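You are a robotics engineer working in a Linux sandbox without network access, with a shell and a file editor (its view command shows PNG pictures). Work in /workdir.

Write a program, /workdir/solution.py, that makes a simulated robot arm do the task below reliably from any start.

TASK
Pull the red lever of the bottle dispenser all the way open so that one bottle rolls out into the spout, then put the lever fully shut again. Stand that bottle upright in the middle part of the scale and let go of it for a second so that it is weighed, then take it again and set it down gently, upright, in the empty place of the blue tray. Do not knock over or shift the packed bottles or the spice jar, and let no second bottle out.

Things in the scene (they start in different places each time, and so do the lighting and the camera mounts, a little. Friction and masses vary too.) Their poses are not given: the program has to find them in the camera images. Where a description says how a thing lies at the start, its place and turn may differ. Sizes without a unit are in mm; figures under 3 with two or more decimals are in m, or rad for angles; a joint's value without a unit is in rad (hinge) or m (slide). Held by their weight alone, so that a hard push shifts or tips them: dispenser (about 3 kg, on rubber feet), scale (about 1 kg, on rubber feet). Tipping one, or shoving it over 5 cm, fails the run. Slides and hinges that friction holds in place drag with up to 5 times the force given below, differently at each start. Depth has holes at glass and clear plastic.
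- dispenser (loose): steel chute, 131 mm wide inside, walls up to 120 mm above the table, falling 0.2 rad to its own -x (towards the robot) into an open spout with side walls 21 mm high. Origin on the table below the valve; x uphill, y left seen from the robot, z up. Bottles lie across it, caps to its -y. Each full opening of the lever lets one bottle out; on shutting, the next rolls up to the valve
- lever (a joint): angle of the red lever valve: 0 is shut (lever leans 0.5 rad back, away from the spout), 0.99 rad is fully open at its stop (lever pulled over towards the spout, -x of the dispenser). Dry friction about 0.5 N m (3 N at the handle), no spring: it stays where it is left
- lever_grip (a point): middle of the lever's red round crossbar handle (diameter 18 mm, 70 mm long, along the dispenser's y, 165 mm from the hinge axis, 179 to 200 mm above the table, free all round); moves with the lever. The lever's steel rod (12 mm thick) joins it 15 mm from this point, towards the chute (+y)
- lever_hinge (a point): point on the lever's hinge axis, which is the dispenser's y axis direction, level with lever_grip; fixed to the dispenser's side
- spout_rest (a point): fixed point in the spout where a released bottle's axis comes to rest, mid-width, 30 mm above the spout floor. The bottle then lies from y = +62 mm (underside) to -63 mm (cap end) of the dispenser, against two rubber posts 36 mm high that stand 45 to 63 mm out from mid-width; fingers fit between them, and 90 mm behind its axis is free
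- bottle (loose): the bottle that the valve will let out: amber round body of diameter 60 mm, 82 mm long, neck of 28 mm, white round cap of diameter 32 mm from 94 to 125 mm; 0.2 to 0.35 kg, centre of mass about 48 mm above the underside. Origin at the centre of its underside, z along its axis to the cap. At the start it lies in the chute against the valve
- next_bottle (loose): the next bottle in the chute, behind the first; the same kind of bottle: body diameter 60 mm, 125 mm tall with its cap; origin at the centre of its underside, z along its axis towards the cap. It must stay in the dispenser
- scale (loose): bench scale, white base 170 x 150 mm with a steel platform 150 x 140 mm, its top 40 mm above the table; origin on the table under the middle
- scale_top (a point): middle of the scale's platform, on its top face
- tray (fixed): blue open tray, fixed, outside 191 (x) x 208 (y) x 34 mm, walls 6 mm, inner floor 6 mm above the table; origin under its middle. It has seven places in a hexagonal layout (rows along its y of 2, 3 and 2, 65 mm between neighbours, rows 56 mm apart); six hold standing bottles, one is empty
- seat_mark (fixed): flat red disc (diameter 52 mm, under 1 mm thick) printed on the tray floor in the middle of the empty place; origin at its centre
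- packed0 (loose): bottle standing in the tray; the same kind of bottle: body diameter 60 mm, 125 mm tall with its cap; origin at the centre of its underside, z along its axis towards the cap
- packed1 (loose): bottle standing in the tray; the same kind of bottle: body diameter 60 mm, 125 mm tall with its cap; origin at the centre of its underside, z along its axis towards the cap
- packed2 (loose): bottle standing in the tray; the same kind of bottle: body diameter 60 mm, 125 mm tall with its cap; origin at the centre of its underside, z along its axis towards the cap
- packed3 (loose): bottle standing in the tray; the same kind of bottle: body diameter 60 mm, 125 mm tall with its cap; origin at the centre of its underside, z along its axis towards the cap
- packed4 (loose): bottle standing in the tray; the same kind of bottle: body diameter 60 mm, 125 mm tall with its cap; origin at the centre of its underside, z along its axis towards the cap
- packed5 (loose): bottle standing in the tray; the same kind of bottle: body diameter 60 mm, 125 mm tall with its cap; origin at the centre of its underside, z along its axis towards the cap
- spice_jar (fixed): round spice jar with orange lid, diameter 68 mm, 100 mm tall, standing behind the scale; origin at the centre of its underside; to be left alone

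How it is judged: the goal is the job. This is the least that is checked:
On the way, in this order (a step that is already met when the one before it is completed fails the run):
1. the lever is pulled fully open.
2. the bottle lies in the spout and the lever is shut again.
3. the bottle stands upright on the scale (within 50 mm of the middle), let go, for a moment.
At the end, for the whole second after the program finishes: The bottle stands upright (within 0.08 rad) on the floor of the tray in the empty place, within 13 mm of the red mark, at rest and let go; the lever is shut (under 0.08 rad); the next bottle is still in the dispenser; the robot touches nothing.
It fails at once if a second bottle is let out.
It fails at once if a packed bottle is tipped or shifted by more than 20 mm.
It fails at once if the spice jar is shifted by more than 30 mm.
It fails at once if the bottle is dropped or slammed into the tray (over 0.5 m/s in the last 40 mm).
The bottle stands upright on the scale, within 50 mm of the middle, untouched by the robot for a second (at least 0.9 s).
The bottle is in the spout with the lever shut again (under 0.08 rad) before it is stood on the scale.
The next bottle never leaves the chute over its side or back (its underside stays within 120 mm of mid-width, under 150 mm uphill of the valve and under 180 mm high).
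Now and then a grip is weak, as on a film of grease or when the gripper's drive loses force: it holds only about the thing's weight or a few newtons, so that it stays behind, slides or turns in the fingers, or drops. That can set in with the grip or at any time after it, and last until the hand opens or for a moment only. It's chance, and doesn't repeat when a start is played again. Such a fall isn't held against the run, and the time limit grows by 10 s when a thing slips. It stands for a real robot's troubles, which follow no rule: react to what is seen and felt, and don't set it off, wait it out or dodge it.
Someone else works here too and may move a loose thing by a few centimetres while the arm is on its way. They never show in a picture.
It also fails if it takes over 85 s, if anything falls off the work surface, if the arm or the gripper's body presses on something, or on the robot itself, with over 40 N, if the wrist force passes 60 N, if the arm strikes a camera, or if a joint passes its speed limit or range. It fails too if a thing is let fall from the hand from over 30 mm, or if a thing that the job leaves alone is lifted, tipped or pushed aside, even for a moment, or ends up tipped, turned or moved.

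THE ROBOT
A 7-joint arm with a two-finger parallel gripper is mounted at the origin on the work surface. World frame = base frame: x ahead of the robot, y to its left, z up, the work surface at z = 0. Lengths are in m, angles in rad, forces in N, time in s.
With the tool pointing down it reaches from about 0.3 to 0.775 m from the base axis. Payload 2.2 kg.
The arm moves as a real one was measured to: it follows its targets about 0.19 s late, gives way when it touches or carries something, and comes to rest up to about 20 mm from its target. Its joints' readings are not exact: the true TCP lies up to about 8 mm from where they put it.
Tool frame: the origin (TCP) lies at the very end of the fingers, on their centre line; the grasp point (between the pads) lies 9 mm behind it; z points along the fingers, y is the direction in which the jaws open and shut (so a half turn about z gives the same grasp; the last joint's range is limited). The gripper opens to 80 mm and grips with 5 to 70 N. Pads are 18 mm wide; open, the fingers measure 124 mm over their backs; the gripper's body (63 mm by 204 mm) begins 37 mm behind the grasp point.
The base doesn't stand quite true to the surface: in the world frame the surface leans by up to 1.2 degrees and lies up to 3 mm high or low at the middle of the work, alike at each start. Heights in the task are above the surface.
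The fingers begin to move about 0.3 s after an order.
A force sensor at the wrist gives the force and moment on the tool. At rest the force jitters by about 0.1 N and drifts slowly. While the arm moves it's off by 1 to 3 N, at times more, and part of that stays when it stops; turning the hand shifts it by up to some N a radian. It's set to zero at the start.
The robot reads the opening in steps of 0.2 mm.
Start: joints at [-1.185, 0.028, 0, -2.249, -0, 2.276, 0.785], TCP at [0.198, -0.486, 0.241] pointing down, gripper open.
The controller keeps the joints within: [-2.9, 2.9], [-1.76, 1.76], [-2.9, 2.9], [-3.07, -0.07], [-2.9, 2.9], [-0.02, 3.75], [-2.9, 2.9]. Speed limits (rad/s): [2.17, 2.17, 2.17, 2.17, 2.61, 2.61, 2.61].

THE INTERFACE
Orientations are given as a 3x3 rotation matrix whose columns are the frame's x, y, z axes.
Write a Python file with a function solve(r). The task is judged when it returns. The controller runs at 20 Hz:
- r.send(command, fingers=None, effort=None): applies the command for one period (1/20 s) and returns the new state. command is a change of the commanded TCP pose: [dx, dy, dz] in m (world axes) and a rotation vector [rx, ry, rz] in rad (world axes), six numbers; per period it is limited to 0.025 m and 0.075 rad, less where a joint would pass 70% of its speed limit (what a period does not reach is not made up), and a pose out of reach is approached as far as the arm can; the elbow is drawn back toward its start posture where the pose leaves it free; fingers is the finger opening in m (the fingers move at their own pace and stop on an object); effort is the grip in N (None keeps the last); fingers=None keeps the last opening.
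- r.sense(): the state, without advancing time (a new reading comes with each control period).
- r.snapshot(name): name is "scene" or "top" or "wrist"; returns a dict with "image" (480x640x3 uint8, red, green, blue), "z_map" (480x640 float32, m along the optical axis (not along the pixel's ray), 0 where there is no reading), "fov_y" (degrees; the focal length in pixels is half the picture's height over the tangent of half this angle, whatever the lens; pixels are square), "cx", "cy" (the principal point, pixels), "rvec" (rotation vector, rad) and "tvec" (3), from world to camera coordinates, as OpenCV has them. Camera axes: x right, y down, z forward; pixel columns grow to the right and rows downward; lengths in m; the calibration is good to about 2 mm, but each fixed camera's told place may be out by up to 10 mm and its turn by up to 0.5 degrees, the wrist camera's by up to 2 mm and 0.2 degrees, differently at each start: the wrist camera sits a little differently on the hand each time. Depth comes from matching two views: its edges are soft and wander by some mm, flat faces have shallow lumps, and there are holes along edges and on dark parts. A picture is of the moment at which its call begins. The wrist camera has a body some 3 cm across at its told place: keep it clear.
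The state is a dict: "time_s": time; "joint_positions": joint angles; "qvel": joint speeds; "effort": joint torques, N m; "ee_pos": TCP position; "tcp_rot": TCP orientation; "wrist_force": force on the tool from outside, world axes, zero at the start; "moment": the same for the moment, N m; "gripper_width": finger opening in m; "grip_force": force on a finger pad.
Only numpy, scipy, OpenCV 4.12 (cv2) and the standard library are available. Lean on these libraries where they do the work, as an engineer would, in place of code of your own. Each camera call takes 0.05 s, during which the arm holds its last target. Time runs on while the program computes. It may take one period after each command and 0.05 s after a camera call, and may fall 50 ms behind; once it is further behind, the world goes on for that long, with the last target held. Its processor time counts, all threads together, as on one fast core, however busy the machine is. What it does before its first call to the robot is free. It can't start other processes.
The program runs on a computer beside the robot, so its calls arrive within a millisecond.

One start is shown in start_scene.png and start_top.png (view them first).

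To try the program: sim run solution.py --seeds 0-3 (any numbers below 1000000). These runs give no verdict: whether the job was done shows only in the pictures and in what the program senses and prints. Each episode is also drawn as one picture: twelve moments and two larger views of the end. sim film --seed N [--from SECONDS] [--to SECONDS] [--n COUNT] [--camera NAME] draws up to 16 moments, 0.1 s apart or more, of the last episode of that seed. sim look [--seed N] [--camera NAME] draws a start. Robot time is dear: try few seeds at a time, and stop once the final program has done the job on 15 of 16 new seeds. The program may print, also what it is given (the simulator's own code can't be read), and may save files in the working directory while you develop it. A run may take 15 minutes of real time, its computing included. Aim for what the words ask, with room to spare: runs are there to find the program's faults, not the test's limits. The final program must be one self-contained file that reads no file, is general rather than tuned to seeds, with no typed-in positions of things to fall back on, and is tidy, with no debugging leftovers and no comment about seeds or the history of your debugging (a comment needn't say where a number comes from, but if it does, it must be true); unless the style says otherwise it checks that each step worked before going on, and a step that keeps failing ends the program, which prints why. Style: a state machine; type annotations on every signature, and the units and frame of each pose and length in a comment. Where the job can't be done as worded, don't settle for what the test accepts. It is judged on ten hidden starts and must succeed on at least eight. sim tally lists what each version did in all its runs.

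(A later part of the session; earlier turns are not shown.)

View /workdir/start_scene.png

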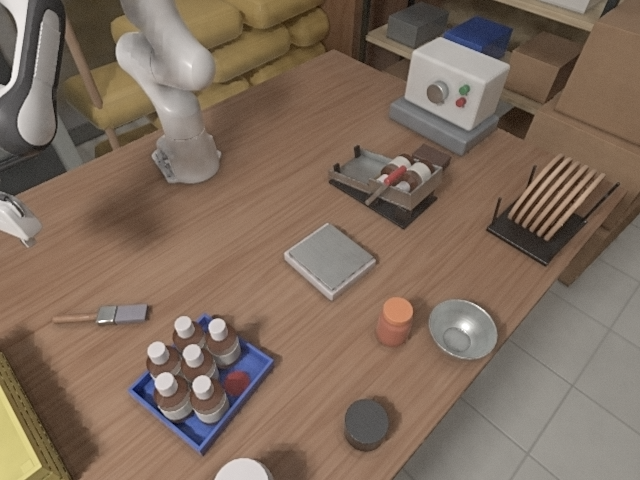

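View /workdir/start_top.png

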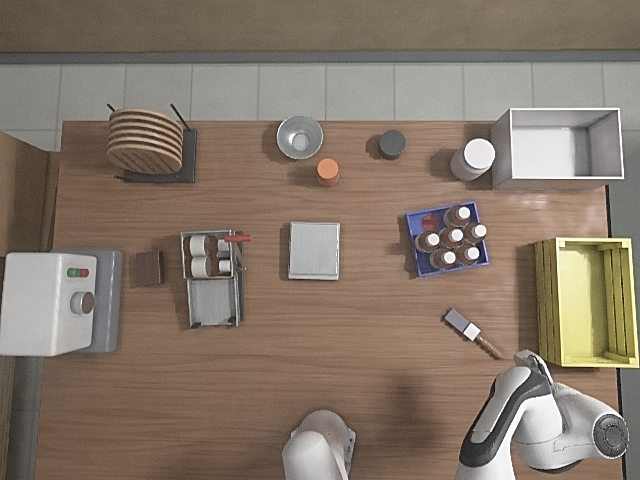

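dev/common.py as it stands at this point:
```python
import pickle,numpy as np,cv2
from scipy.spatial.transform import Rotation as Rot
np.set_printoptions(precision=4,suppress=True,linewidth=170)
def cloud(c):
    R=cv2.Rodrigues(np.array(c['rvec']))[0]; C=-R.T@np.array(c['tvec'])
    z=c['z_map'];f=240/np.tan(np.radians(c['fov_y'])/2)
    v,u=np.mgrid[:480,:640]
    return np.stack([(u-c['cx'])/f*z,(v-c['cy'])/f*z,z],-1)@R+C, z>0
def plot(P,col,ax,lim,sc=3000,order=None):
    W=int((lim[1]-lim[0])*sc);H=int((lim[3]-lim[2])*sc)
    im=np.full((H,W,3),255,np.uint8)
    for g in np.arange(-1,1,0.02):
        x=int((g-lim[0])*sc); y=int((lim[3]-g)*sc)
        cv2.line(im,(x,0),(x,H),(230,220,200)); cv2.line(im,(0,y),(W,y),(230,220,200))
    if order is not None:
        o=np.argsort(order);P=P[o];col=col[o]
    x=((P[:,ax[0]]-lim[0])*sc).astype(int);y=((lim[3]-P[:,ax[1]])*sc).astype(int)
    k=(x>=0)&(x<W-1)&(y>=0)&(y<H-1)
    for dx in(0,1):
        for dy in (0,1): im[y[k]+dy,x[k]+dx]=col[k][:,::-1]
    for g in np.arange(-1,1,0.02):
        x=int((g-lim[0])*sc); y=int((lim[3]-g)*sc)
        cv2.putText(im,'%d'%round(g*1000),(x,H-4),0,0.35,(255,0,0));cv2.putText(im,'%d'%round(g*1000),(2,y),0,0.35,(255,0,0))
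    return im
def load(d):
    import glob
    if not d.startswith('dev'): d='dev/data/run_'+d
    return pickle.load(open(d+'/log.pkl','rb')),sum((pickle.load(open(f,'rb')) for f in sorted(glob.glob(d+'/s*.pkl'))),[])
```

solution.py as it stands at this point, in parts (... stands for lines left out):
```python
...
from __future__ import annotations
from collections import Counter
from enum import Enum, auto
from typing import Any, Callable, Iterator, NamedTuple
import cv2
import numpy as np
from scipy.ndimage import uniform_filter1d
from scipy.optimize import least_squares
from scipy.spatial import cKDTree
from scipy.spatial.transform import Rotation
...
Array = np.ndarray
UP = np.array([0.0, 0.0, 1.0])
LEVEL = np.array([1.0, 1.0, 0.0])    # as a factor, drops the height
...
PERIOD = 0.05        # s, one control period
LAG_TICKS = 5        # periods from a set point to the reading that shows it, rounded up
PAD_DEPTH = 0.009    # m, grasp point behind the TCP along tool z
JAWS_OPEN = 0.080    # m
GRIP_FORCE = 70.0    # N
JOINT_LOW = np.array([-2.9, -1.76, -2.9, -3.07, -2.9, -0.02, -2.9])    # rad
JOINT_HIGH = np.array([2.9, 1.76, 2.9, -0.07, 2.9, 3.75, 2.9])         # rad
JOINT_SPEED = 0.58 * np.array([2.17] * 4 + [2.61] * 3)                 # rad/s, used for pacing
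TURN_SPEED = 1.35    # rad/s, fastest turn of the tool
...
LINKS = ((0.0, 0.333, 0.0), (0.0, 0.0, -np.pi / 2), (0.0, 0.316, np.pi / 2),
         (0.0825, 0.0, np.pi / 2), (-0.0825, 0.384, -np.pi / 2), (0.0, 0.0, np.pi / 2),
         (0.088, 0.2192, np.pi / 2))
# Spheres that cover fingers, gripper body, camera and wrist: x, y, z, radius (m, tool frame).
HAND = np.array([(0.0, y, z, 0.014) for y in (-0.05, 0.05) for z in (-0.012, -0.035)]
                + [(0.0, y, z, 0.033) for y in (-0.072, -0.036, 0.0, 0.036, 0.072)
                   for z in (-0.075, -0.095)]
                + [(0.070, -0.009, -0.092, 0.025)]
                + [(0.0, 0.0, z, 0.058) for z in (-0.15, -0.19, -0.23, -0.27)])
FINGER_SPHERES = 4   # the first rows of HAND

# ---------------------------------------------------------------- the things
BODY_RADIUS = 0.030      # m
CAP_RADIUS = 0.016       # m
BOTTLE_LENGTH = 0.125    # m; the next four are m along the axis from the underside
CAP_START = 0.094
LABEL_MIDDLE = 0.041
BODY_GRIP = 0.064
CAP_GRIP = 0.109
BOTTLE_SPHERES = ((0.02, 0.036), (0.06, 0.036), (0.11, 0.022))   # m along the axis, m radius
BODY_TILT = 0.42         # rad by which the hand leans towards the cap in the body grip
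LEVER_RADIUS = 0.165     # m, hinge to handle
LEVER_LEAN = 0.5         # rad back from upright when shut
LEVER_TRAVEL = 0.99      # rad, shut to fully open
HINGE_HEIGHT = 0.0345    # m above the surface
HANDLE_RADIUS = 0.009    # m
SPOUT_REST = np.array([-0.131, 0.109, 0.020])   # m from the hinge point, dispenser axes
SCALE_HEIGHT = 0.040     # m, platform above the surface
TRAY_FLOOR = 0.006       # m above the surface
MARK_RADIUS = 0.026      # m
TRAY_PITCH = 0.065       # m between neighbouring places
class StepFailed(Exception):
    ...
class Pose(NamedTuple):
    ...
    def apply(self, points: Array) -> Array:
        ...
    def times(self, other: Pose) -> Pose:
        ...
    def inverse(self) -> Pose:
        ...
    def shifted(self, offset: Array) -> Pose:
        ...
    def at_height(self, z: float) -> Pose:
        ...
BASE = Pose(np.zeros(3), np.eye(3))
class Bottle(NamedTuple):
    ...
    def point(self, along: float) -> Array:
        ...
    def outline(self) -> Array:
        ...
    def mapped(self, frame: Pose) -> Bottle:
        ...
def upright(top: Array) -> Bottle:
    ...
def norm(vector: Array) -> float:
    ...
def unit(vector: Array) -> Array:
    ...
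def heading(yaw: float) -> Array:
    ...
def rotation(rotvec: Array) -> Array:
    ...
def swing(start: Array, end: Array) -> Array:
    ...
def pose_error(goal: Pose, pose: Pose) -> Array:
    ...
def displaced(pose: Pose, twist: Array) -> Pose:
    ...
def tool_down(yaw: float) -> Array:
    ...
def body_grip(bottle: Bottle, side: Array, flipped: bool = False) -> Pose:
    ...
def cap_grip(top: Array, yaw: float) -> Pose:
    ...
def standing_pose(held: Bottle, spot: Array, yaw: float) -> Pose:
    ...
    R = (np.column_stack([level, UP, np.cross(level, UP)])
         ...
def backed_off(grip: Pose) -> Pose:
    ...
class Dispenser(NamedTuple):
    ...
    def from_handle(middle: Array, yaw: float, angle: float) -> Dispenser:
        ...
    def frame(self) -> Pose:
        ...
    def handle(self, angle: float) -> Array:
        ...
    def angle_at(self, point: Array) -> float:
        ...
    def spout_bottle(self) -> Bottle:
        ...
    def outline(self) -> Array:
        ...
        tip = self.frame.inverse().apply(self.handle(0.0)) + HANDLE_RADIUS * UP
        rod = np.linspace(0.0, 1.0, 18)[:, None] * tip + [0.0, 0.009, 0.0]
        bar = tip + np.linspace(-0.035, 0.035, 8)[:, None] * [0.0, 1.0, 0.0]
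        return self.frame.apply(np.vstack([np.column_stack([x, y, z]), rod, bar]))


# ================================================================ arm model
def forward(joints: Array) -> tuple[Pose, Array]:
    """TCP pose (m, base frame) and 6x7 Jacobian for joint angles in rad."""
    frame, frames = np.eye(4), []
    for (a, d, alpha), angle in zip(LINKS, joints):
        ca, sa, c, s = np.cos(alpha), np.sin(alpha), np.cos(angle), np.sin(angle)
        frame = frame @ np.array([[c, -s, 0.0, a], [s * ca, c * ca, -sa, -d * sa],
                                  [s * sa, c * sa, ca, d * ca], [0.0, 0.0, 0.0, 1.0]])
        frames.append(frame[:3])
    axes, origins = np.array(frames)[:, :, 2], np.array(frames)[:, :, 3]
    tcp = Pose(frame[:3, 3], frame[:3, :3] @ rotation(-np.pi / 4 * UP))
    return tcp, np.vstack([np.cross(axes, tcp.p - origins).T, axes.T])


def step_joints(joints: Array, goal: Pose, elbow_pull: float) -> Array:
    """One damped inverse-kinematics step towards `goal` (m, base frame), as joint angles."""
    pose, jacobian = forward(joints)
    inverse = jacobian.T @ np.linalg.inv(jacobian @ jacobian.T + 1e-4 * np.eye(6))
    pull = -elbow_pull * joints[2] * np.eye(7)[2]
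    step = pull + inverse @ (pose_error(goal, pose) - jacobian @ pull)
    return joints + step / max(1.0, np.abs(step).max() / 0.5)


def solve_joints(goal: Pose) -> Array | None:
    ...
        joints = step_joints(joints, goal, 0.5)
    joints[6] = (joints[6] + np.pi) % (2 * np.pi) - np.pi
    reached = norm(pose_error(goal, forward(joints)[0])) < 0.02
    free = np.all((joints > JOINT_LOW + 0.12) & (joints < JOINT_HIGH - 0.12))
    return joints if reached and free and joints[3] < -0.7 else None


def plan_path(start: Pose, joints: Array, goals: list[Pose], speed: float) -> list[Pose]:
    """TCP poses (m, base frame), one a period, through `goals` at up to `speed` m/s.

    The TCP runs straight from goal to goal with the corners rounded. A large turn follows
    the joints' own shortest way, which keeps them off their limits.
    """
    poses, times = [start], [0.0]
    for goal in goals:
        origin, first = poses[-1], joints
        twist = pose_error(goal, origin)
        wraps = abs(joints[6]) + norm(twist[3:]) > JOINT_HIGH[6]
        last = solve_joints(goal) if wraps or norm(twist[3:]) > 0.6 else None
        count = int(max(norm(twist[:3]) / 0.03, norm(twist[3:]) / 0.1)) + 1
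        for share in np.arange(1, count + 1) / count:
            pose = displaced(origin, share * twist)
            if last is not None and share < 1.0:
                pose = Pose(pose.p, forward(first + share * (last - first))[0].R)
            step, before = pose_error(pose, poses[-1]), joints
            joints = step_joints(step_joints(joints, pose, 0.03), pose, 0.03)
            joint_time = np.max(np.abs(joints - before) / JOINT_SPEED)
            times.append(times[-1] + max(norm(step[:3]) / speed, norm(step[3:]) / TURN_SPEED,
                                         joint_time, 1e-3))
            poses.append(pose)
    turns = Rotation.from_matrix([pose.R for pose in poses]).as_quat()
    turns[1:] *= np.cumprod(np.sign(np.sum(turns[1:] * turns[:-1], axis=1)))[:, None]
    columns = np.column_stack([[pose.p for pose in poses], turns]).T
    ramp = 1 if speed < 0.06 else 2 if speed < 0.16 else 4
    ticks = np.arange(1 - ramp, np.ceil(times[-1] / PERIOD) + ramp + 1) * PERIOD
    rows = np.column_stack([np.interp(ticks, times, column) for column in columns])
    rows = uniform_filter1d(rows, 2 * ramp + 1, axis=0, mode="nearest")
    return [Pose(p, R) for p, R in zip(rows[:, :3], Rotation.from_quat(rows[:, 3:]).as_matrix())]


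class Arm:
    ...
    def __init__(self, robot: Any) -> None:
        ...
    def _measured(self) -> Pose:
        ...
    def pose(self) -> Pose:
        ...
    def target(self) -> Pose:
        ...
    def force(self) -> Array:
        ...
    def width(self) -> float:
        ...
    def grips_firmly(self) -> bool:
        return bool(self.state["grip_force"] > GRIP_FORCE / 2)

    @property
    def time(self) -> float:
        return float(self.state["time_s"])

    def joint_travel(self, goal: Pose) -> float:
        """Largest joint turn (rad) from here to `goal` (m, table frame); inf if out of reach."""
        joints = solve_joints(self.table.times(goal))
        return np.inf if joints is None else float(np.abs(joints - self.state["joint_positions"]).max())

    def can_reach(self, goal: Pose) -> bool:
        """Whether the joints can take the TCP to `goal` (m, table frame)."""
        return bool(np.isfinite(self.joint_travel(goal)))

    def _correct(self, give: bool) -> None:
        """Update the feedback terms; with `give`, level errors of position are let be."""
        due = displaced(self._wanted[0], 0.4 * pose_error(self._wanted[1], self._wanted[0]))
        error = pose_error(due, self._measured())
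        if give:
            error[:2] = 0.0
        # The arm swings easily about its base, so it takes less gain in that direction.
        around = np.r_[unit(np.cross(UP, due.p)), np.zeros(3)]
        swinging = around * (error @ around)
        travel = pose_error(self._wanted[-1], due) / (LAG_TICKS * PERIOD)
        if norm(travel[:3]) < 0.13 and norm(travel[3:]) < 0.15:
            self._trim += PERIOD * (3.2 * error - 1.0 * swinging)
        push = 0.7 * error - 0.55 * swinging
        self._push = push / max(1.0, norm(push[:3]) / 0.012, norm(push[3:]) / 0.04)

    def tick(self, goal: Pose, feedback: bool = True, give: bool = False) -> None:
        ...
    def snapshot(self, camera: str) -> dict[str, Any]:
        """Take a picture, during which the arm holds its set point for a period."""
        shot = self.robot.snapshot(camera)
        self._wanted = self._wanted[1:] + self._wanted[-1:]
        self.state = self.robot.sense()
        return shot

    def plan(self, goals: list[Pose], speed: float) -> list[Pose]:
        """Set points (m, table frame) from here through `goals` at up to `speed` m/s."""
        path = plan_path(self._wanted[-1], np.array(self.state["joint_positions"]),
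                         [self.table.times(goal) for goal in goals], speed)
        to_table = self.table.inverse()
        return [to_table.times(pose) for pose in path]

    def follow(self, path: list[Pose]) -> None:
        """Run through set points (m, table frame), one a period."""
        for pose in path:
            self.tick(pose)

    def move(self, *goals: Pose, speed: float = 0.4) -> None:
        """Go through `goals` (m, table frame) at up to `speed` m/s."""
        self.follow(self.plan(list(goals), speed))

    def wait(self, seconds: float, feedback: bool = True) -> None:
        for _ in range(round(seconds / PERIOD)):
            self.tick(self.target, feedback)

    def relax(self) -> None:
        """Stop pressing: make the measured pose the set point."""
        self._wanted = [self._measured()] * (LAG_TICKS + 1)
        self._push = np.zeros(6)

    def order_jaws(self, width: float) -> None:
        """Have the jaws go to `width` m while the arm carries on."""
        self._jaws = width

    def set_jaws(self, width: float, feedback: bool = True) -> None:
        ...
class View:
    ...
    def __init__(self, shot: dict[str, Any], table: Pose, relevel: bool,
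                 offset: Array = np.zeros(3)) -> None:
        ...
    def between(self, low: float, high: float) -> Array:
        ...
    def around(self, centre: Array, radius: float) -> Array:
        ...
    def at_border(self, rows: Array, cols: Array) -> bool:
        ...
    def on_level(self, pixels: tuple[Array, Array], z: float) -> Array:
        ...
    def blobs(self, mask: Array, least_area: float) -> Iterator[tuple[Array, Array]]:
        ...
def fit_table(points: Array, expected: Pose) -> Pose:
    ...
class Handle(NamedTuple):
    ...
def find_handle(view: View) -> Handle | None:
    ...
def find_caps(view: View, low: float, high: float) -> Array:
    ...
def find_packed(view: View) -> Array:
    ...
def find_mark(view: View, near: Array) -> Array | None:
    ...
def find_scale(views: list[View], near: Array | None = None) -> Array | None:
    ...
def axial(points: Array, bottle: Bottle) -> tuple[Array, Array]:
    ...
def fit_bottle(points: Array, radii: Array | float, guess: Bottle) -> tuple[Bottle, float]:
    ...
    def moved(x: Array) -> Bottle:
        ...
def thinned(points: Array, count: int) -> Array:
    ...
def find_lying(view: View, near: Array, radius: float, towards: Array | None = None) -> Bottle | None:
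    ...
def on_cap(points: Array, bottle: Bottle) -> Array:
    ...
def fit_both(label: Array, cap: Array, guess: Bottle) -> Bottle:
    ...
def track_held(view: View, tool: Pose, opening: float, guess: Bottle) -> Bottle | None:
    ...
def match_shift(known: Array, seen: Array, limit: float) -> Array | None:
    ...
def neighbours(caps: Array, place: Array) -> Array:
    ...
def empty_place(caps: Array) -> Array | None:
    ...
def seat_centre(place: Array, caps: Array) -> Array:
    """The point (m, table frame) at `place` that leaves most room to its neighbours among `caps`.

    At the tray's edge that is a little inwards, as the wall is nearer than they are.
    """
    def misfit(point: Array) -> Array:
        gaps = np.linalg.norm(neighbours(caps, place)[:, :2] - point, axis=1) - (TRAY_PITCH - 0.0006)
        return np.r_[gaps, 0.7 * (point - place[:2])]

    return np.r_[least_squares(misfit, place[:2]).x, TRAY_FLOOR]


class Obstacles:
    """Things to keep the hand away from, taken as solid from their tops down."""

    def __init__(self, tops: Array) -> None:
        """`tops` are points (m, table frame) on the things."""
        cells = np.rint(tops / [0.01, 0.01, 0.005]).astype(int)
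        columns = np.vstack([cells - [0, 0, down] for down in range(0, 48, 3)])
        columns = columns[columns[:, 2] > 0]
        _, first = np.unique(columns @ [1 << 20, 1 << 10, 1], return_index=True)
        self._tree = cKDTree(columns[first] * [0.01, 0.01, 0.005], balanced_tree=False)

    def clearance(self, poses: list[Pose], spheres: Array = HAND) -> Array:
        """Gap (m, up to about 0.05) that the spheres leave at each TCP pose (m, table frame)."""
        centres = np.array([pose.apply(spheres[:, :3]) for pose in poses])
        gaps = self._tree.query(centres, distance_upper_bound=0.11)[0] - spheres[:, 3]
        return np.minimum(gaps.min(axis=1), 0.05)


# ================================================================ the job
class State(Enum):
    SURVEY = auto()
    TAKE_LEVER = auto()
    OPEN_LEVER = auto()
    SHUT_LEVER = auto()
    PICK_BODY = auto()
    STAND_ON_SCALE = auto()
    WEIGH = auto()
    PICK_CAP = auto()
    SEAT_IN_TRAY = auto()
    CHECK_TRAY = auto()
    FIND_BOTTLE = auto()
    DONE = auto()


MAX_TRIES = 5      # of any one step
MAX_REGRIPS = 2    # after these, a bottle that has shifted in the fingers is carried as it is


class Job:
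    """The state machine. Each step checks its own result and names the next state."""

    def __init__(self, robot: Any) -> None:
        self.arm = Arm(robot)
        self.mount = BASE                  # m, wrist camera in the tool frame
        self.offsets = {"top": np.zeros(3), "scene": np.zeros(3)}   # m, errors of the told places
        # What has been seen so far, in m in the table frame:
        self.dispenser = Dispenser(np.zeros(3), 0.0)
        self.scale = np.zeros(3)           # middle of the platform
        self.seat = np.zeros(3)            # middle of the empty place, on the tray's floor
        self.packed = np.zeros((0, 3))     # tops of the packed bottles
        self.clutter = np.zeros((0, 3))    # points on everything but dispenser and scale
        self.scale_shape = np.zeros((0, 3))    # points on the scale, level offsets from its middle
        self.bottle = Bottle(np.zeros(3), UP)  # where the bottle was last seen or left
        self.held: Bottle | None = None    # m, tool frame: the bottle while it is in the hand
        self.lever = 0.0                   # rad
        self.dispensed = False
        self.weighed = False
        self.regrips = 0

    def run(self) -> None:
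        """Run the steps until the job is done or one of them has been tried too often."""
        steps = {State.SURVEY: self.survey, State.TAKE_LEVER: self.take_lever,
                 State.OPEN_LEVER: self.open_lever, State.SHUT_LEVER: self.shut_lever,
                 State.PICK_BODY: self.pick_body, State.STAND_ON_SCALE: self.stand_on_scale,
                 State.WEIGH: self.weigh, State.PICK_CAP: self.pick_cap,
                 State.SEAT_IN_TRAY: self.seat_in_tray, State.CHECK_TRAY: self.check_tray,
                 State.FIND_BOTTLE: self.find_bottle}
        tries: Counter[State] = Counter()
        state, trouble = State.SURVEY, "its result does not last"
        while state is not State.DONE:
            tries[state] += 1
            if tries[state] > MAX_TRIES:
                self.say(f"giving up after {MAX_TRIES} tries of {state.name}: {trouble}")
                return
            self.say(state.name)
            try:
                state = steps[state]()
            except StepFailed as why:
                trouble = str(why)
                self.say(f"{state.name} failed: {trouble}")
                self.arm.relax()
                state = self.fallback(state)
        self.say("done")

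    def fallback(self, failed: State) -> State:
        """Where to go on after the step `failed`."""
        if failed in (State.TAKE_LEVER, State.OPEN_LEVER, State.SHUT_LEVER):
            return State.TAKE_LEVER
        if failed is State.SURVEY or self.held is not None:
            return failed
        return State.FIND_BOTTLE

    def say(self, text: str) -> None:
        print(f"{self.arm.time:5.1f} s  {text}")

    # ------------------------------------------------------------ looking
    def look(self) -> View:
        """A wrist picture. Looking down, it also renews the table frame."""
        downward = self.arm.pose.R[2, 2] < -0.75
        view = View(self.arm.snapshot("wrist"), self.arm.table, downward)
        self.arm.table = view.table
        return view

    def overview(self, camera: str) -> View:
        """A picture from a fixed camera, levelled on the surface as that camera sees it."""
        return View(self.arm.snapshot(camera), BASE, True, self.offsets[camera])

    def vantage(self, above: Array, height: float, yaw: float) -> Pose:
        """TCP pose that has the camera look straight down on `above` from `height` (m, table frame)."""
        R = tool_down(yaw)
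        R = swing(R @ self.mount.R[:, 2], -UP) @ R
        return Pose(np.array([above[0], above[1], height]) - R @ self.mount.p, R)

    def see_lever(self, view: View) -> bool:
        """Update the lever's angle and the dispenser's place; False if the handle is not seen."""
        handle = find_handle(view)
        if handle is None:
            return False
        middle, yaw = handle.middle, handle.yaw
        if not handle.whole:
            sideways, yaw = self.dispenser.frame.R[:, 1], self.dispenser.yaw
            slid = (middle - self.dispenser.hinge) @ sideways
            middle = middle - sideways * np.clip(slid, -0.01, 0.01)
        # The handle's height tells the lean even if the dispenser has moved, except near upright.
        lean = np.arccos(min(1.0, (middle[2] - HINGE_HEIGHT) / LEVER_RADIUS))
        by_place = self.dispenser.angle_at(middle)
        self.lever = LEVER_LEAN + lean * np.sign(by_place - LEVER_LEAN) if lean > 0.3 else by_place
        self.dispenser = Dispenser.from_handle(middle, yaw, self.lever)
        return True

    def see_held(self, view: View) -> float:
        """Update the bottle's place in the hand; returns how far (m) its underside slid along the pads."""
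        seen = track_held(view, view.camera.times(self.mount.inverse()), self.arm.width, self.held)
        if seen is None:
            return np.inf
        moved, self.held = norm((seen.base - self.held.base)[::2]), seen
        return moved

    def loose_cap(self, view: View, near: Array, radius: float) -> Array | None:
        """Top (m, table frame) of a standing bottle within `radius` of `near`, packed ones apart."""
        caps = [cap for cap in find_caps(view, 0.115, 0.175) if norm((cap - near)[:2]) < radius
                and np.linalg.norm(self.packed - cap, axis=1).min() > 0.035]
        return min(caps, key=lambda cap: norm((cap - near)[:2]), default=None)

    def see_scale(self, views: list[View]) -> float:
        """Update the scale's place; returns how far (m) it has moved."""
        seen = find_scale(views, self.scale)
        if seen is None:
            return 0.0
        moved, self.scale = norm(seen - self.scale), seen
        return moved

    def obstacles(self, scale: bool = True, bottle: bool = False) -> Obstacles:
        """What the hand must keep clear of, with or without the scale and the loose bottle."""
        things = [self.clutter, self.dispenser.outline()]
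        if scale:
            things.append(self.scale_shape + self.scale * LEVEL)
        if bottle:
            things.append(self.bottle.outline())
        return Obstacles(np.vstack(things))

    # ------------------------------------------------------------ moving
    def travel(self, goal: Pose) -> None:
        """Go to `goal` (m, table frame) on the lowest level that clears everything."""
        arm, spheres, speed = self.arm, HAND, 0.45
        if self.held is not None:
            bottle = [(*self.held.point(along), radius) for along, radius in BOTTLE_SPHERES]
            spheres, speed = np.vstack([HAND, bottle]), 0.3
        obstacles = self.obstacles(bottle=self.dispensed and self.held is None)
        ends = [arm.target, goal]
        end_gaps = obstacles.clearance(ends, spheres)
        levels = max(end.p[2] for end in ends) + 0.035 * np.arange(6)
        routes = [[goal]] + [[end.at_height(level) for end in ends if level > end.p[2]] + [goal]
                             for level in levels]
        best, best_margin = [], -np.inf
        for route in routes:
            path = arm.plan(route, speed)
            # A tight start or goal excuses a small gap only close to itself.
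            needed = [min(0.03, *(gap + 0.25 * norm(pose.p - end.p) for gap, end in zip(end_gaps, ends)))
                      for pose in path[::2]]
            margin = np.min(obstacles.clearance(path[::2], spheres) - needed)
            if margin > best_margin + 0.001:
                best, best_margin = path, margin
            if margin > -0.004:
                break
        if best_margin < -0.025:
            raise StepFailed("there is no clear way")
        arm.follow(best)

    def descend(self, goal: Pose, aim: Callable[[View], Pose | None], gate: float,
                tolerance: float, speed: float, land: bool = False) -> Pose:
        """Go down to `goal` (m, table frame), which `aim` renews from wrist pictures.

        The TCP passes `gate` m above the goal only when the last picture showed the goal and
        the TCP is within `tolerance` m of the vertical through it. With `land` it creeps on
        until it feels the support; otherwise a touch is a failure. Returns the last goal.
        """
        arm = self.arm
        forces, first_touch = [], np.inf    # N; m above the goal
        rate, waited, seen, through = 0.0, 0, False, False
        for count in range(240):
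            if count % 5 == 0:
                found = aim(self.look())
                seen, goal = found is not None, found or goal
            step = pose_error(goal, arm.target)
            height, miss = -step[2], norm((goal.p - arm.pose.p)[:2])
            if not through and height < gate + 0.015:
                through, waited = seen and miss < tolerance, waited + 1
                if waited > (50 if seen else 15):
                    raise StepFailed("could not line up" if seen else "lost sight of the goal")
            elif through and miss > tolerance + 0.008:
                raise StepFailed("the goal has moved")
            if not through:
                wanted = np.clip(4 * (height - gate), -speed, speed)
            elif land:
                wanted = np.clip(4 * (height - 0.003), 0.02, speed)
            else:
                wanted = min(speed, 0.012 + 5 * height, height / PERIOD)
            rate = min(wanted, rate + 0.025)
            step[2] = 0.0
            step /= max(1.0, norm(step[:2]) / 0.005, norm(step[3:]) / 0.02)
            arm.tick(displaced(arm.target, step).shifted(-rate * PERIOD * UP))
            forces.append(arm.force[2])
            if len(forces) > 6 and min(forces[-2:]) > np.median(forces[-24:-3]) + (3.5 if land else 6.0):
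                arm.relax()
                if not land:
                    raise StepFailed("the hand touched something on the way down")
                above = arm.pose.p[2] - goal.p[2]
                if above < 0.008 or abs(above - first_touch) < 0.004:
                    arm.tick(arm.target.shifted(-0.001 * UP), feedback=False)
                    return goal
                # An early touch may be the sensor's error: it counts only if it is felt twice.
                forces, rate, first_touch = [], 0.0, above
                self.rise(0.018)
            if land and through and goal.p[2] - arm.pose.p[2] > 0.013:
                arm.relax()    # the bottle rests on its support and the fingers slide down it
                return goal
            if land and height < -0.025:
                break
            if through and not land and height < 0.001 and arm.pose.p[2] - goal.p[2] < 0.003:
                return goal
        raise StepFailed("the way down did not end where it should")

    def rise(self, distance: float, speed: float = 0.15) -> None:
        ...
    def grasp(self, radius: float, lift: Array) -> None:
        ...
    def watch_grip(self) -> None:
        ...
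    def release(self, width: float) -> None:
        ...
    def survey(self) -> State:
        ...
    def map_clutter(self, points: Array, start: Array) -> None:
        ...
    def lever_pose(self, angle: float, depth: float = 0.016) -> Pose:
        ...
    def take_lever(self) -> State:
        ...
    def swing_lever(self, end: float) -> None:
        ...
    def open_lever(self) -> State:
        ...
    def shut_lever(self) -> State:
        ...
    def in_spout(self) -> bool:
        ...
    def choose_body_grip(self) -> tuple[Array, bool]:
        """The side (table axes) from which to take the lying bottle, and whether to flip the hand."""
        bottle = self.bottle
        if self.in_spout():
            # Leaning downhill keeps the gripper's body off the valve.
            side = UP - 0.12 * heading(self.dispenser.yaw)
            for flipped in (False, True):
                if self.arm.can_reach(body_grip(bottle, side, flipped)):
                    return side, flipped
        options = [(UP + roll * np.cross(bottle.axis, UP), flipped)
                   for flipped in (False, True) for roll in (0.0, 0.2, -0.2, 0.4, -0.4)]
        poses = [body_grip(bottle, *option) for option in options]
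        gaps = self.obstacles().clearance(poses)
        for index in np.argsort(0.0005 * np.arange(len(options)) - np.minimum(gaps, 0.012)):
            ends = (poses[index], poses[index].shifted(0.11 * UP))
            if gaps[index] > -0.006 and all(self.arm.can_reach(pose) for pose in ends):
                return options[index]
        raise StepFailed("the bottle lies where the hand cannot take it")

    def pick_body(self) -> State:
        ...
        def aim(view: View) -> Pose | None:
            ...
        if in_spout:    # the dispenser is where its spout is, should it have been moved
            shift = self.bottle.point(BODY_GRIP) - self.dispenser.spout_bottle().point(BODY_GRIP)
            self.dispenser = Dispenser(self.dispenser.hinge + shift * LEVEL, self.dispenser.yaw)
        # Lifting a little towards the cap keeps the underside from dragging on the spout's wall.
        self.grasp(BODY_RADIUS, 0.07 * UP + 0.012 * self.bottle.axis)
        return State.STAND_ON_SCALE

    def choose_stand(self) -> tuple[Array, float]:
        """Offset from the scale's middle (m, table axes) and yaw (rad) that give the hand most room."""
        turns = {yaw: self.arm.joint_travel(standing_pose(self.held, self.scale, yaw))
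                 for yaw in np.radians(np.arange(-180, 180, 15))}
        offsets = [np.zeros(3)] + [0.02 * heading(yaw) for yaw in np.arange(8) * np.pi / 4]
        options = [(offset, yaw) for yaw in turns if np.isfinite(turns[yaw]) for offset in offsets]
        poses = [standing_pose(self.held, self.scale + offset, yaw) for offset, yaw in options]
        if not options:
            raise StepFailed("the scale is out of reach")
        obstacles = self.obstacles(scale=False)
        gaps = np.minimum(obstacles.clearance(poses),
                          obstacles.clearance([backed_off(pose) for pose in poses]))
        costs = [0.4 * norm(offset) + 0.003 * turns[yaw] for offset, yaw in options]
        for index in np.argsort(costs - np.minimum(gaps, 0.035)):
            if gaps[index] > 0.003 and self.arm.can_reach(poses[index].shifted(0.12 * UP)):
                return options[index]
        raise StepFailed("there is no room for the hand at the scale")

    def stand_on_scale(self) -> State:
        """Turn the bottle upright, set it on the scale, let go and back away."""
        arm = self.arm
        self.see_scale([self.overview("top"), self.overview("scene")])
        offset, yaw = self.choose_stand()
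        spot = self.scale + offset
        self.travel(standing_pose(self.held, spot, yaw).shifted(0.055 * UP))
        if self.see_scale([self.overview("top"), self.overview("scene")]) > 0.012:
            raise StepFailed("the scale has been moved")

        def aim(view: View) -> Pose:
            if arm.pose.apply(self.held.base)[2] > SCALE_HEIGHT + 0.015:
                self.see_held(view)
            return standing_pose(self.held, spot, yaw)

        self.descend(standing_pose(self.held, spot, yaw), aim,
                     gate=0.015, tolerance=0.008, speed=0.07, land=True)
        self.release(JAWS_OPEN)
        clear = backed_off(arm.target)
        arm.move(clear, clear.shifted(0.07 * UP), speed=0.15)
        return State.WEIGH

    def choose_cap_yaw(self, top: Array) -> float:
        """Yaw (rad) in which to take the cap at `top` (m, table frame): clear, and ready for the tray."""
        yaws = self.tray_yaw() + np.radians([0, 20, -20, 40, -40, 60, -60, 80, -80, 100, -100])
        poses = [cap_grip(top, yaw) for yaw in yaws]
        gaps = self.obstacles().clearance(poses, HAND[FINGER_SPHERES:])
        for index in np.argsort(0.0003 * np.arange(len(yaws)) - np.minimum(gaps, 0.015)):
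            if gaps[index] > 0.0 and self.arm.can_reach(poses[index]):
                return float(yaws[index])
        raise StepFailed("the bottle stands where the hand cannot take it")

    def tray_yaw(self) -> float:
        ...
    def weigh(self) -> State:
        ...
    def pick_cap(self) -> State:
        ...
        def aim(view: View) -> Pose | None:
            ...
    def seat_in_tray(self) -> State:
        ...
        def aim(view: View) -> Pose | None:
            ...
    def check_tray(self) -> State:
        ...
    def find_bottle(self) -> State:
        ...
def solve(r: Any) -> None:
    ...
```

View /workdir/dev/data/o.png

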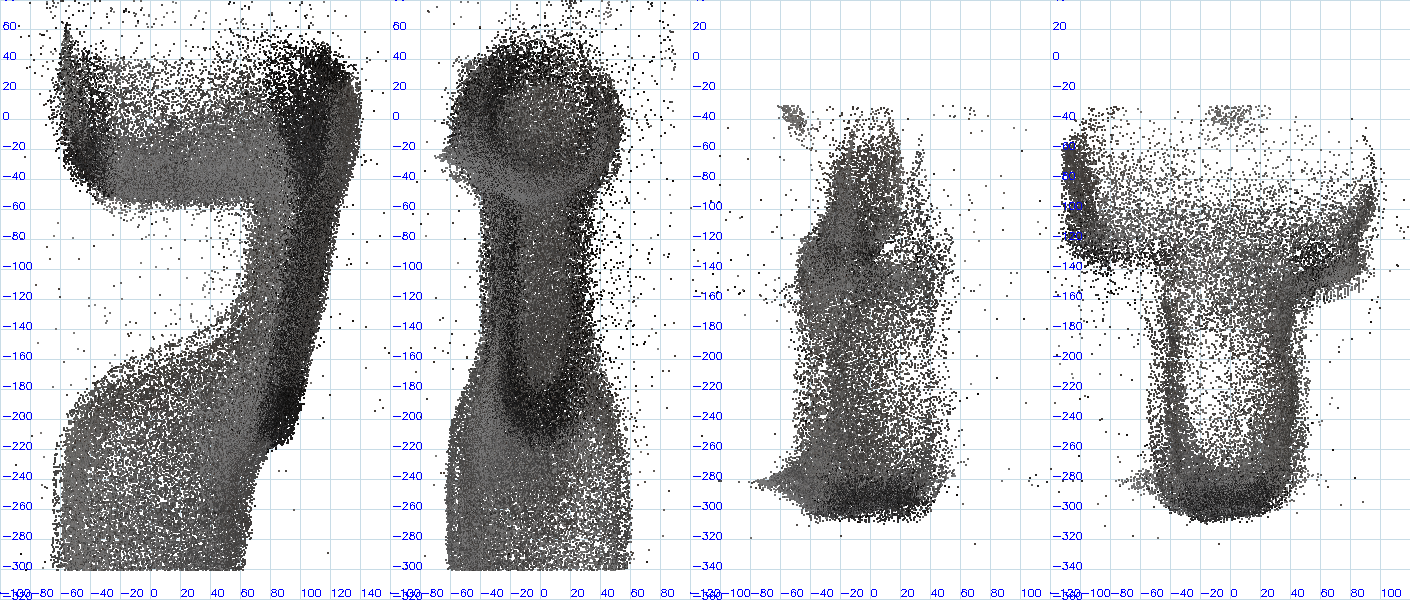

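```bash
cd /workdir && cat > dev/t8.py <<'EOF'
import sys,glob; sys.path[:0]=['dev','.']
from common import *
import solution as S
np.set_printoptions(precision=2)
for d in sorted(glob.glob('dev/data/run_1[56]*')):
    try: log=pickle.load(open(d+'/log.pkl','rb'))
    except Exception as e: continue
    t=np.array([l[2]['time_s'] for l in log]); R=np.array([l[2]['tcp_rot'] for l in log]); P=np.array([l[2]['ee_pos'] for l in log])
    k=np.nonzero((R[:,2,2]>-0.6)&(P[:,2]<0.16))[0]
    if len(k):
        for i in (k[0],k[np.argmin(P[k,2])]):
            s=log[i][2]; print(d[-7:],'%.1f'%t[i],s['joint_positions'],S.solve_joints(S.Pose(P[i],R[i])))
    tr=np.array([l[5][2] for l in log]); tau=np.array([l[2]['effort'][1] for l in log]); W=np.array([l[3] for l in log]); F=np.array([l[2]['wrist_force'][2] for l in log])
    v=np.diff(W,axis=0,prepend=W[:1])/0.05
    down=(v[:,2]<=0)&(np.linalg.norm(v[:,:2],axis=1)<0.05)
    best=[]
    for i in range(24,len(t)):
        if down[i-24:i+1].all() and v[i,2]<0: best.append((tr[i-24:i].max()-tr[i],t[i],tau[i]-tau[i-24:i].min()))
    best=np.array(best)
    if len(best): print('   trim drop',best[best[:,0].argmax()]*[1e3,1,1],'tau',best[best[:,2].argmax()]*[1e3,1,1])
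EOF
python3 dev/t8.py
```

```text
1502076 20.5 [ 0.25  0.68 -0.16 -1.59 -0.46  1.47  0.11] [ 0.12  0.68  0.   -1.58 -0.53  1.44  0.16]
1502076 23.1 [ 0.31  0.95 -0.28 -1.37 -0.47  1.4   0.22] [ 0.1   0.93  0.   -1.35 -0.65  1.33  0.32]
   trim drop [ 8.66 23.06  7.05] tau [ 8.66 23.06  7.05]
1502198 22.6 [ 0.22  0.23 -0.13 -2.41  2.49  2.44  1.15] [ 0.08  0.23  0.01 -2.4   2.5   2.45  1.12]
1502198 24.6 [ 0.13  0.4  -0.07 -2.37  2.56  2.3   1.03] [ 0.05  0.4   0.01 -2.37  2.55  2.32  1.01]
   trim drop [ 5.33 31.92 -1.55] tau [ 1.09 39.02  2.3 ]
1502290 21.2 [ 0.18 -0.04 -0.12 -2.76  1.98  2.44  0.48] [ 0.06 -0.04 -0.   -2.76  1.98  2.44  0.48]
1502290 24.3 [ 0.02  0.16 -0.11 -2.81  2.48  2.11  0.91] [-0.1   0.16  0.   -2.81  2.47  2.12  0.9 ]
   trim drop [ 8.51 16.55 -1.52] tau [ 2.58 39.49  4.15]
1504396 20.3 [ 0.29  0.34 -0.16 -2.16 -0.6   1.71  0.08] [ 0.13  0.34  0.   -2.15 -0.64  1.68  0.11]
1504396 23.9 [ 0.42  0.33 -0.22 -2.51 -1.46  2.04  0.46] [ 0.2   0.33  0.   -2.51 -1.5   1.97  0.46]
   trim drop [10.97 16.32 -0.28] tau [ 1.04 35.67  2.14]
1521129 20.5 [ 0.21  0.45 -0.13 -1.94  0.19  1.46  0.5 ] [ 0.09  0.45 -0.   -1.94  0.15  1.47  0.54]
1521129 33.3 [ 0.13  0.14  0.11 -2.86 -2.59  2.09  0.66] [ 0.25  0.14 -0.   -2.86 -2.58  2.1   0.67]
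   trim drop [ 9.21 39.49 -0.26] tau [ 0.97 46.14  1.85]
1535411 22.3 [ 0.17  0.07 -0.22 -2.66  2.73  2.4   0.96] [-0.06  0.07  0.01 -2.66  2.73  2.4   0.94]
1535411 24.3 [ 0.05  0.26 -0.12 -2.63  2.75  2.2   0.91] [-0.09  0.26  0.01 -2.63  2.75  2.22  0.88]
   trim drop [ 6.42 31.56 -1.18] tau [ 2.13 24.24  2.3 ]
1546751 20.8 [ 0.47  0.06 -0.18 -2.58 -1.95  2.49  0.24] [ 0.29  0.06 -0.   -2.58 -1.95  2.48  0.24]
1546751 24.4 [ 0.33  0.27 -0.13 -2.6  -2.63  2.22  0.7 ] [ 0.2   0.27 -0.01 -2.61 -2.64  2.21  0.67]
   trim drop [ 7.33 28.85 -0.12] tau [ 1.71 49.58  3.06]
1554389 29.8 [ 0.17  0.85 -0.21 -1.34  0.12  1.24  0.72] [ 0.02  0.83  0.   -1.34  0.01  1.24  0.81]
1554389 30.9 [ 0.11  0.91 -0.13 -1.31  0.08  1.28  0.76] [ 0.02  0.9   0.   -1.31  0.    1.29  0.82]
   trim drop [ 9.34 36.41 -1.54] tau [ 3.61 31.36  3.6 ]
   trim drop [ 9.14 18.43 -0.38] tau [ 2.56 46.31  3.04]
1586374 31.5 [ 0.02  0.09 -0.06 -2.55  1.91  2.47  0.33] [-0.04  0.09  0.   -2.55  1.91  2.48  0.33]
1586374 34.6 [-0.12  0.28 -0.04 -2.57  2.63  2.25  0.96] [-0.17  0.28  0.01 -2.57  2.63  2.25  0.94]
   trim drop [ 9.05 51.09  0.34] tau [ 2.52 58.39  3.9 ]
1605888 22.4 [ 0.19 -0.02 -0.41 -2.7   1.35  2.19 -0.79] [-0.21 -0.02 -0.   -2.7   1.35  2.19 -0.79]
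1605888 26.7 [-0.61  0.37  0.05 -2.5   1.44  1.91 -2.09] [-0.55  0.37 -0.   -2.5   1.45  1.89 -2.09]
   trim drop [ 9.88 39.25  0.11] tau [ 2.16 54.39  3.42]
1634101 19.6 [ 0.2   0.63 -0.3  -1.69 -0.27  1.46 -0.01] [-0.05  0.61  0.   -1.68 -0.39  1.42  0.1 ]
1634101 22.6 [ 0.18  0.89 -0.3  -1.47 -0.36  1.37  0.27] [-0.05  0.87  0.   -1.45 -0.53  1.31  0.38]
   trim drop [36.09 22.55 20.19] tau [36.09 22.55 20.19]
```

```bash
cd /workdir && python3 - <<'EOF'
exec(open('dev/ed.py').read())
rep('''                + [(0.070, -0.009, -0.092, 0.025)]
''','''                + [(0.070, -0.009, -0.092, 0.025), (0.0, 0.06, -0.135, 0.035)]
''')
rep('''FINGER_SPHERES = 4   # the first rows of HAND
''','''FINGER_SPHERES = 4   # the first rows of HAND
# Spheres that cover the forearm and its wrist housing: x, y, z, radius (m, frame of link 5).
FOREARM = np.array([(0.0, y, 0.0, 0.064) for y in (-0.01, 0.04, 0.09)]
                   + [(0.0, 0.092, -0.08, 0.05), (0.0, 0.075, -0.15, 0.055), (0.0, 0.02, -0.22, 0.075)])
''')
swap('def forward(','def step_joints','''def link_frames(joints: Array) -> tuple[Array, Pose]:
    """The seven links' 3x4 frames and the TCP pose (m, base frame) for joint angles in rad."""
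    frame, frames = np.eye(4), []
    for (a, d, alpha), angle in zip(LINKS, joints):
        ca, sa, c, s = np.cos(alpha), np.sin(alpha), np.cos(angle), np.sin(angle)
        frame = frame @ np.array([[c, -s, 0.0, a], [s * ca, c * ca, -sa, -d * sa],
                                  [s * sa, c * sa, ca, d * ca], [0.0, 0.0, 0.0, 1.0]])
        frames.append(frame[:3])
    return np.array(frames), Pose(frame[:3, 3], frame[:3, :3] @ rotation(-np.pi / 4 * UP))


def forward(joints: Array) -> tuple[Pose, Array]:
    """TCP pose (m, base frame) and 6x7 Jacobian for joint angles in rad."""
    frames, tcp = link_frames(joints)
    axes, origins = frames[:, :, 2], frames[:, :, 3]
    return tcp, np.vstack([np.cross(axes, tcp.p - origins).T, axes.T])


def arm_spheres(joints: Array) -> Array:
    """The rows of HAND, then of FOREARM, in the tool frame (m) for joint angles in rad."""
    frames, tcp = link_frames(joints)
    link = tcp.inverse().times(Pose(frames[4, :, 3], frames[4, :, :3]))
    return np.vstack([HAND, np.column_stack([link.apply(FOREARM[:, :3]), FOREARM[:, 3]])])


''')
rep('''def plan_path(start: Pose, joints: Array, goals: list[Pose], speed: float) -> list[Pose]:
    """TCP poses (m, base frame), one a period, through `goals` at up to `speed` m/s.
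''','''class Path(NamedTuple):
    """A motion, with one entry a period."""
    poses: list[Pose]    # m, TCP set points
    joints: Array        # rad, the joint angles expected at them


def plan_path(start: Pose, joints: Array, goals: list[Pose], speed: float) -> Path:
    """The motion from `start` through `goals` (m, base frame) at up to `speed` m/s.
''')
rep('''    poses, times = [start], [0.0]
''','''    poses, postures, times = [start], [joints], [0.0]
''')
rep('''            poses.append(pose)
    turns''','''            poses.append(pose)
            postures.append(joints)
    turns''')
rep('''[[pose.p for pose in poses], turns]).T''','''[[pose.p for pose in poses], turns, postures]).T''')
rep('''    return [Pose(p, R) for p, R in zip(rows[:, :3], Rotation.from_quat(rows[:, 3:]).as_matrix())]
''','''    matrices = Rotation.from_quat(rows[:, 3:7]).as_matrix()
    return Path([Pose(p, R) for p, R in zip(rows[:, :3], matrices)], rows[:, 7:])
''')
swap('    def joint_travel(','    def _correct(','''    @property
    def joints(self) -> Array:
        """Joint angles (rad)."""
        return np.array(self.state["joint_positions"])

    @property
    def lift(self) -> float:
        """Height (m) that the feedback adds to the set point; it runs down if the arm is held up."""
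        return float(self._trim[2])

    def posture(self, goal: Pose) -> Array | None:
        """Joint angles (rad) that put the TCP at `goal` (m, table frame); None if out of reach."""
        return solve_joints(self.table.times(goal))

    def can_reach(self, goal: Pose) -> bool:
        """Whether the joints can take the TCP to `goal` (m, table frame)."""
        return self.posture(goal) is not None

''')
swap('    def plan(self','    def follow(','''    def plan(self, goals: list[Pose], speed: float) -> Path:
        """The motion from here through `goals` at up to `speed` m/s (all in m, table frame)."""
        path = plan_path(self._wanted[-1], self.joints, [self.table.times(goal) for goal in goals], speed)
        to_table = self.table.inverse()
        return Path([to_table.times(pose) for pose in path.poses], path.joints)

''')
rep('''self.follow(self.plan(list(goals), speed))''','''self.follow(self.plan(list(goals), speed).poses)''')
rep('''    def relax(self) -> None:
        """Stop pressing: make the measured pose the set point."""
        self._wanted = [self._measured()] * (LAG_TICKS + 1)
''','''    def relax(self, lift: float = 0.0) -> None:
        """Stop pressing: make the measured pose the set point, and give back `lift` m of feedback."""
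        self._wanted = [self._measured()] * (LAG_TICKS + 1)
        self._trim[2] += lift
''')
swap('    def clearance(','# ================================================================ the job','''    def clearance(self, poses: list[Pose], spheres: list[Array]) -> Array:
        """Gap (m, up to 0.05) at each TCP pose (m, table frame), given its spheres (m, tool frame)."""
        centres = np.array([pose.apply(rows[:, :3]) for pose, rows in zip(poses, spheres)])
        gaps = self._tree.query(centres, distance_upper_bound=0.125)[0] - np.array(spheres)[..., 3]
        return np.minimum(gaps.min(axis=1), 0.05)


''')
rep('"""Things to keep the hand away from,','"""Things to keep the hand and forearm away from,')
swap('    def travel(','    def descend(','''    def gaps(self, poses: list[Pose], fingers: bool = True) -> Array:
        """Clearance (m) of hand and forearm at each TCP pose (m, table frame); -inf if out of reach."""
        postures = [self.arm.posture(pose) for pose in poses]
        spheres = [arm_spheres(self.arm.joints if joints is None else joints) for joints in postures]
        first = 0 if fingers else FINGER_SPHERES
        gaps = self.obstacles().clearance(poses, [rows[first:] for rows in spheres])
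        return np.where([joints is None for joints in postures], -np.inf, gaps)

    def travel(self, goal: Pose) -> None:
        """Go to `goal` (m, table frame) on the lowest level that clears everything."""
        arm, load, speed = self.arm, [], 0.45
        if self.held is not None:
            load, speed = [(*self.held.point(along), radius) for along, radius in BOTTLE_SPHERES], 0.3
        obstacles = self.obstacles(bottle=self.dispensed and self.held is None)
        ends = [arm.target, goal]
        levels = max(end.p[2] for end in ends) + 0.035 * np.arange(6)
        routes = [[goal]] + [[end.at_height(level) for end in ends if level > end.p[2]] + [goal]
                             for level in levels]
        best, best_margin = [], -np.inf
        for route in routes:
            path = arm.plan(route, speed)
            poses = path.poses[::2]
            spheres = [np.vstack([arm_spheres(joints), *load]) for joints in path.joints[::2]]
            gaps = obstacles.clearance(poses, spheres)
            # A tight start or goal excuses a small gap only close to itself.
            needed = [min(0.03, *(gaps[end] + 0.25 * norm(pose.p - poses[end].p) for end in (0, -1)))
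                      for pose in poses]
            margin = np.min(gaps - needed)
            if margin > best_margin + 0.001:
                best, best_margin = path.poses, margin
            if margin > -0.004:
                break
        if best_margin < -0.025:
            raise StepFailed("there is no clear way")
        arm.follow(best)

''')
rep('''        forces, first_touch = [], np.inf    # N; m above the goal
''','''        forces, lifts, first_touch = [], [], np.inf    # N; m; m above the goal
''')
rep('''            forces.append(arm.force[2])
''','''            # A touch of the arm's own links does not show at the wrist, only in the feedback.
            lifts.append(arm.lift)
            if max(lifts[-24:]) - arm.lift > 0.017:
                arm.relax(max(lifts[-24:]) - arm.lift)
                raise StepFailed("something holds the arm up")
            forces.append(arm.force[2])
''')
rep('''        gaps = self.obstacles().clearance(poses)
        for index in np.argsort(0.0005 * np.arange(len(options)) - np.minimum(gaps, 0.012)):
            ends = (poses[index], poses[index].shifted(0.11 * UP))
            if gaps[index] > -0.006 and all(self.arm.can_reach(pose) for pose in ends):
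''','''        gaps = self.gaps(poses)
        for index in np.argsort(0.0005 * np.arange(len(options)) - np.minimum(gaps, 0.012)):
            if gaps[index] > -0.006 and self.arm.can_reach(poses[index].shifted(0.11 * UP)):
''')
swap('    def choose_stand(','    def stand_on_scale(','''    def choose_stand(self) -> tuple[Array, float]:
        """Offset from the scale's middle (m, table axes) and yaw (rad) that give the arm most room."""
        offsets = [np.zeros(3)] + [0.02 * heading(yaw) for yaw in np.arange(8) * np.pi / 4]
        options, poses, spheres, costs = [], [], [], []
        for yaw in np.radians(np.arange(-180, 180, 15)):
            pose = standing_pose(self.held, self.scale, yaw)
            joints = self.arm.posture(pose)
            if joints is None:
                continue
            failures = sum(np.cos(yaw - failed) > 0.85 for failed in self.failed_yaws)
            cost = 0.003 * np.abs(joints - self.arm.joints).max() + 0.03 * failures
            options += [(offset, yaw) for offset in offsets]
            poses += [pose.shifted(offset) for offset in offsets]
            spheres += [arm_spheres(joints)] * len(offsets)
            costs += [cost + 0.4 * norm(offset) for offset in offsets]
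        if not options:
            raise StepFailed("the scale is out of reach")
        obstacles = self.obstacles(scale=False)
        gaps = np.minimum(obstacles.clearance(poses, spheres),
                          obstacles.clearance([backed_off(pose) for pose in poses], spheres))
        for index in np.argsort(costs - np.minimum(gaps, 0.035)):
            if gaps[index] > 0.003 and self.arm.can_reach(poses[index].shifted(0.12 * UP)):
                return options[index]
        raise StepFailed("there is no room for the arm at the scale")

''')
rep('''        self.descend(standing_pose(self.held, spot, yaw), aim,
                     gate=0.015, tolerance=0.008, speed=0.07, land=True)
''','''        try:
            self.descend(standing_pose(self.held, spot, yaw), aim,
                         gate=0.015, tolerance=0.008, speed=0.07, land=True)
        except StepFailed:
            self.failed_yaws.append(yaw)
            raise
''')
rep('''        self.regrips = 0
''','''        self.regrips = 0
        self.failed_yaws: list[float] = []     # rad, in which the way down to the scale went wrong
''')
rep('''        poses = [cap_grip(top, yaw) for yaw in yaws]
        gaps = self.obstacles().clearance(poses, HAND[FINGER_SPHERES:])
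        for index in np.argsort(0.0003 * np.arange(len(yaws)) - np.minimum(gaps, 0.015)):
            if gaps[index] > 0.0 and self.arm.can_reach(poses[index]):
                return float(yaws[index])
        raise StepFailed("the bottle stands where the hand cannot take it")
''','''        gaps = self.gaps([cap_grip(top, yaw) for yaw in yaws], fingers=False)
        if gaps.max() <= 0.0:
            raise StepFailed("the bottle stands where the hand cannot take it")
        scores = np.minimum(gaps, 0.015) - 0.0003 * np.arange(len(yaws))
        return float(yaws[np.argmax(np.where(gaps > 0.0, scores, -np.inf))])
''')
save()
EOF
cat > dev/t9.py <<'EOF'
import sys,glob,time; sys.path[:0]=['dev','.']
from common import *
import solution as S
np.set_printoptions(precision=2)
rng=np.random.default_rng(0)
held=S.Bottle(np.array([0.059,0,0.016]),S.unit(np.array([-0.914,0,-0.406])))
for d in sorted(glob.glob('dev/data/run_1[56]*')):
    log=pickle.load(open(d+'/log.pkl','rb')); shots=pickle.load(open(d+'/s000.pkl','rb'))
    class R:
        def sense(s): return shots[0][1]
    j=S.Job(R()); top=S.View(shots[1][2],S.BASE,True); j.arm.table=top.table
    lever=S.find_handle(top); j.scale=S.find_scale([top]); caps=S.find_packed(top)
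    v=S.View(shots[3][2],top.table,True); close=S.find_packed(v); sh=S.match_shift(caps,close,.03)
    j.packed=caps+sh; j.scale=j.scale+sh; j.dispenser=S.Dispenser.from_handle(lever.middle+sh,lever.yaw,0)
    j.map_clutter(top.points[::2, ::2][top.between(0.02, 0.23)[::2, ::2]]+sh,j.arm.pose.p)
    t=np.array([l[2]['time_s'] for l in log]); Rr=np.array([l[2]['tcp_rot'] for l in log]); P=np.array([l[2]['ee_pos'] for l in log])
    k=np.nonzero((Rr[:,2,2]>-0.6)&(P[:,2]<0.2))[0]
    ob=j.obstacles(scale=False); s0=j.scale.copy()
    print(d[-7:],'scale',s0[:2],'hinge',j.dispenser.hinge[:2],'tray',caps.mean(0)[:2],end=' ')
    if len(k):
        poses=[top.table.inverse().times(S.Pose(P[i],Rr[i])) for i in k]; sp=[S.arm_spheres(log[i][2]['joint_positions'])[4:] for i in k]
        g=ob.clearance(poses,sp); print('actual min gap %.0f at %.1f'%(g.min()*1e3,t[k[g.argmin()]]),end='')
    print()
    j.held=held; j.arm.state=dict(j.arm.state,joint_positions=np.array([0.27,0.089,0.134,-2.597,1.077,2.802,-1.4]))
    out=[]
    for n in range(8):
        j.scale=s0+(S.heading(rng.uniform(0,6.28))*0.03 if n else 0)
        t0=time.process_time()
        try:
            o,y=j.choose_stand(); dt=time.process_time()-t0; p=S.standing_pose(held,j.scale+o,y); q=j.arm.posture(p)
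            out.append('%d/%d/%.0f'%(round(np.degrees(y)),S.norm(o)*1e3,1e3*ob.clearance([p],[S.arm_spheres(q)])[0] if q is not None else -99))
        except S.StepFailed as e: out.append(str(e))
    print('    ',' '.join(out),'%.2fs'%dt)
EOF
python3 dev/t9.py
```

```text
1502076 scale [ 0.57 -0.08] hinge [0.54 0.2 ] tray [ 0.63 -0.29] actual min gap -22 at 23.2
     -165/0/50 15/0/50 -165/0/50 -165/0/50 -165/0/50 30/0/40 -165/0/50 15/0/50 0.08s
1502198 scale [0.56 0.08] hinge [0.51 0.21] tray [ 0.67 -0.23] actual min gap 50 at 21.4
     -150/0/50 -150/0/49 -150/0/50 -150/0/50 -150/0/44 -150/0/38 -150/0/45 -135/0/45 0.08s
1502290 scale [0.42 0.04] hinge [0.54 0.15] tray [ 0.54 -0.35] actual min gap 50 at 21.2
     -150/0/50 0/0/38 -150/0/44 -150/0/50 0/0/42 -150/0/42 -150/0/50 -150/0/50 0.09s
1504396 scale [ 0.43 -0.09] hinge [0.61 0.07] tray [ 0.45 -0.32] actual min gap 23 at 25.1
     -165/0/50 -165/0/50 60/0/37 45/0/38 45/0/36 -165/0/50 -165/0/46 -165/0/43 0.09s
1521129 scale [0.43 0.04] hinge [0.56 0.18] tray [ 0.59 -0.28] actual min gap 50 at 20.5
     0/0/43 75/0/41 75/0/43 75/0/40 -150/0/41 -105/0/35 75/0/37 -150/0/44 0.08s
Traceback (most recent call last):
  File "/workdir/dev/t9.py", line 14, in <module>
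    j.packed=caps+sh; j.scale=j.scale+sh; j.dispenser=S.Dispenser.from_handle(lever.middle+sh,lever.yaw,0)
             ~~~~^~~
TypeError: unsupported operand type(s) for +: 'float' and 'NoneType'
```

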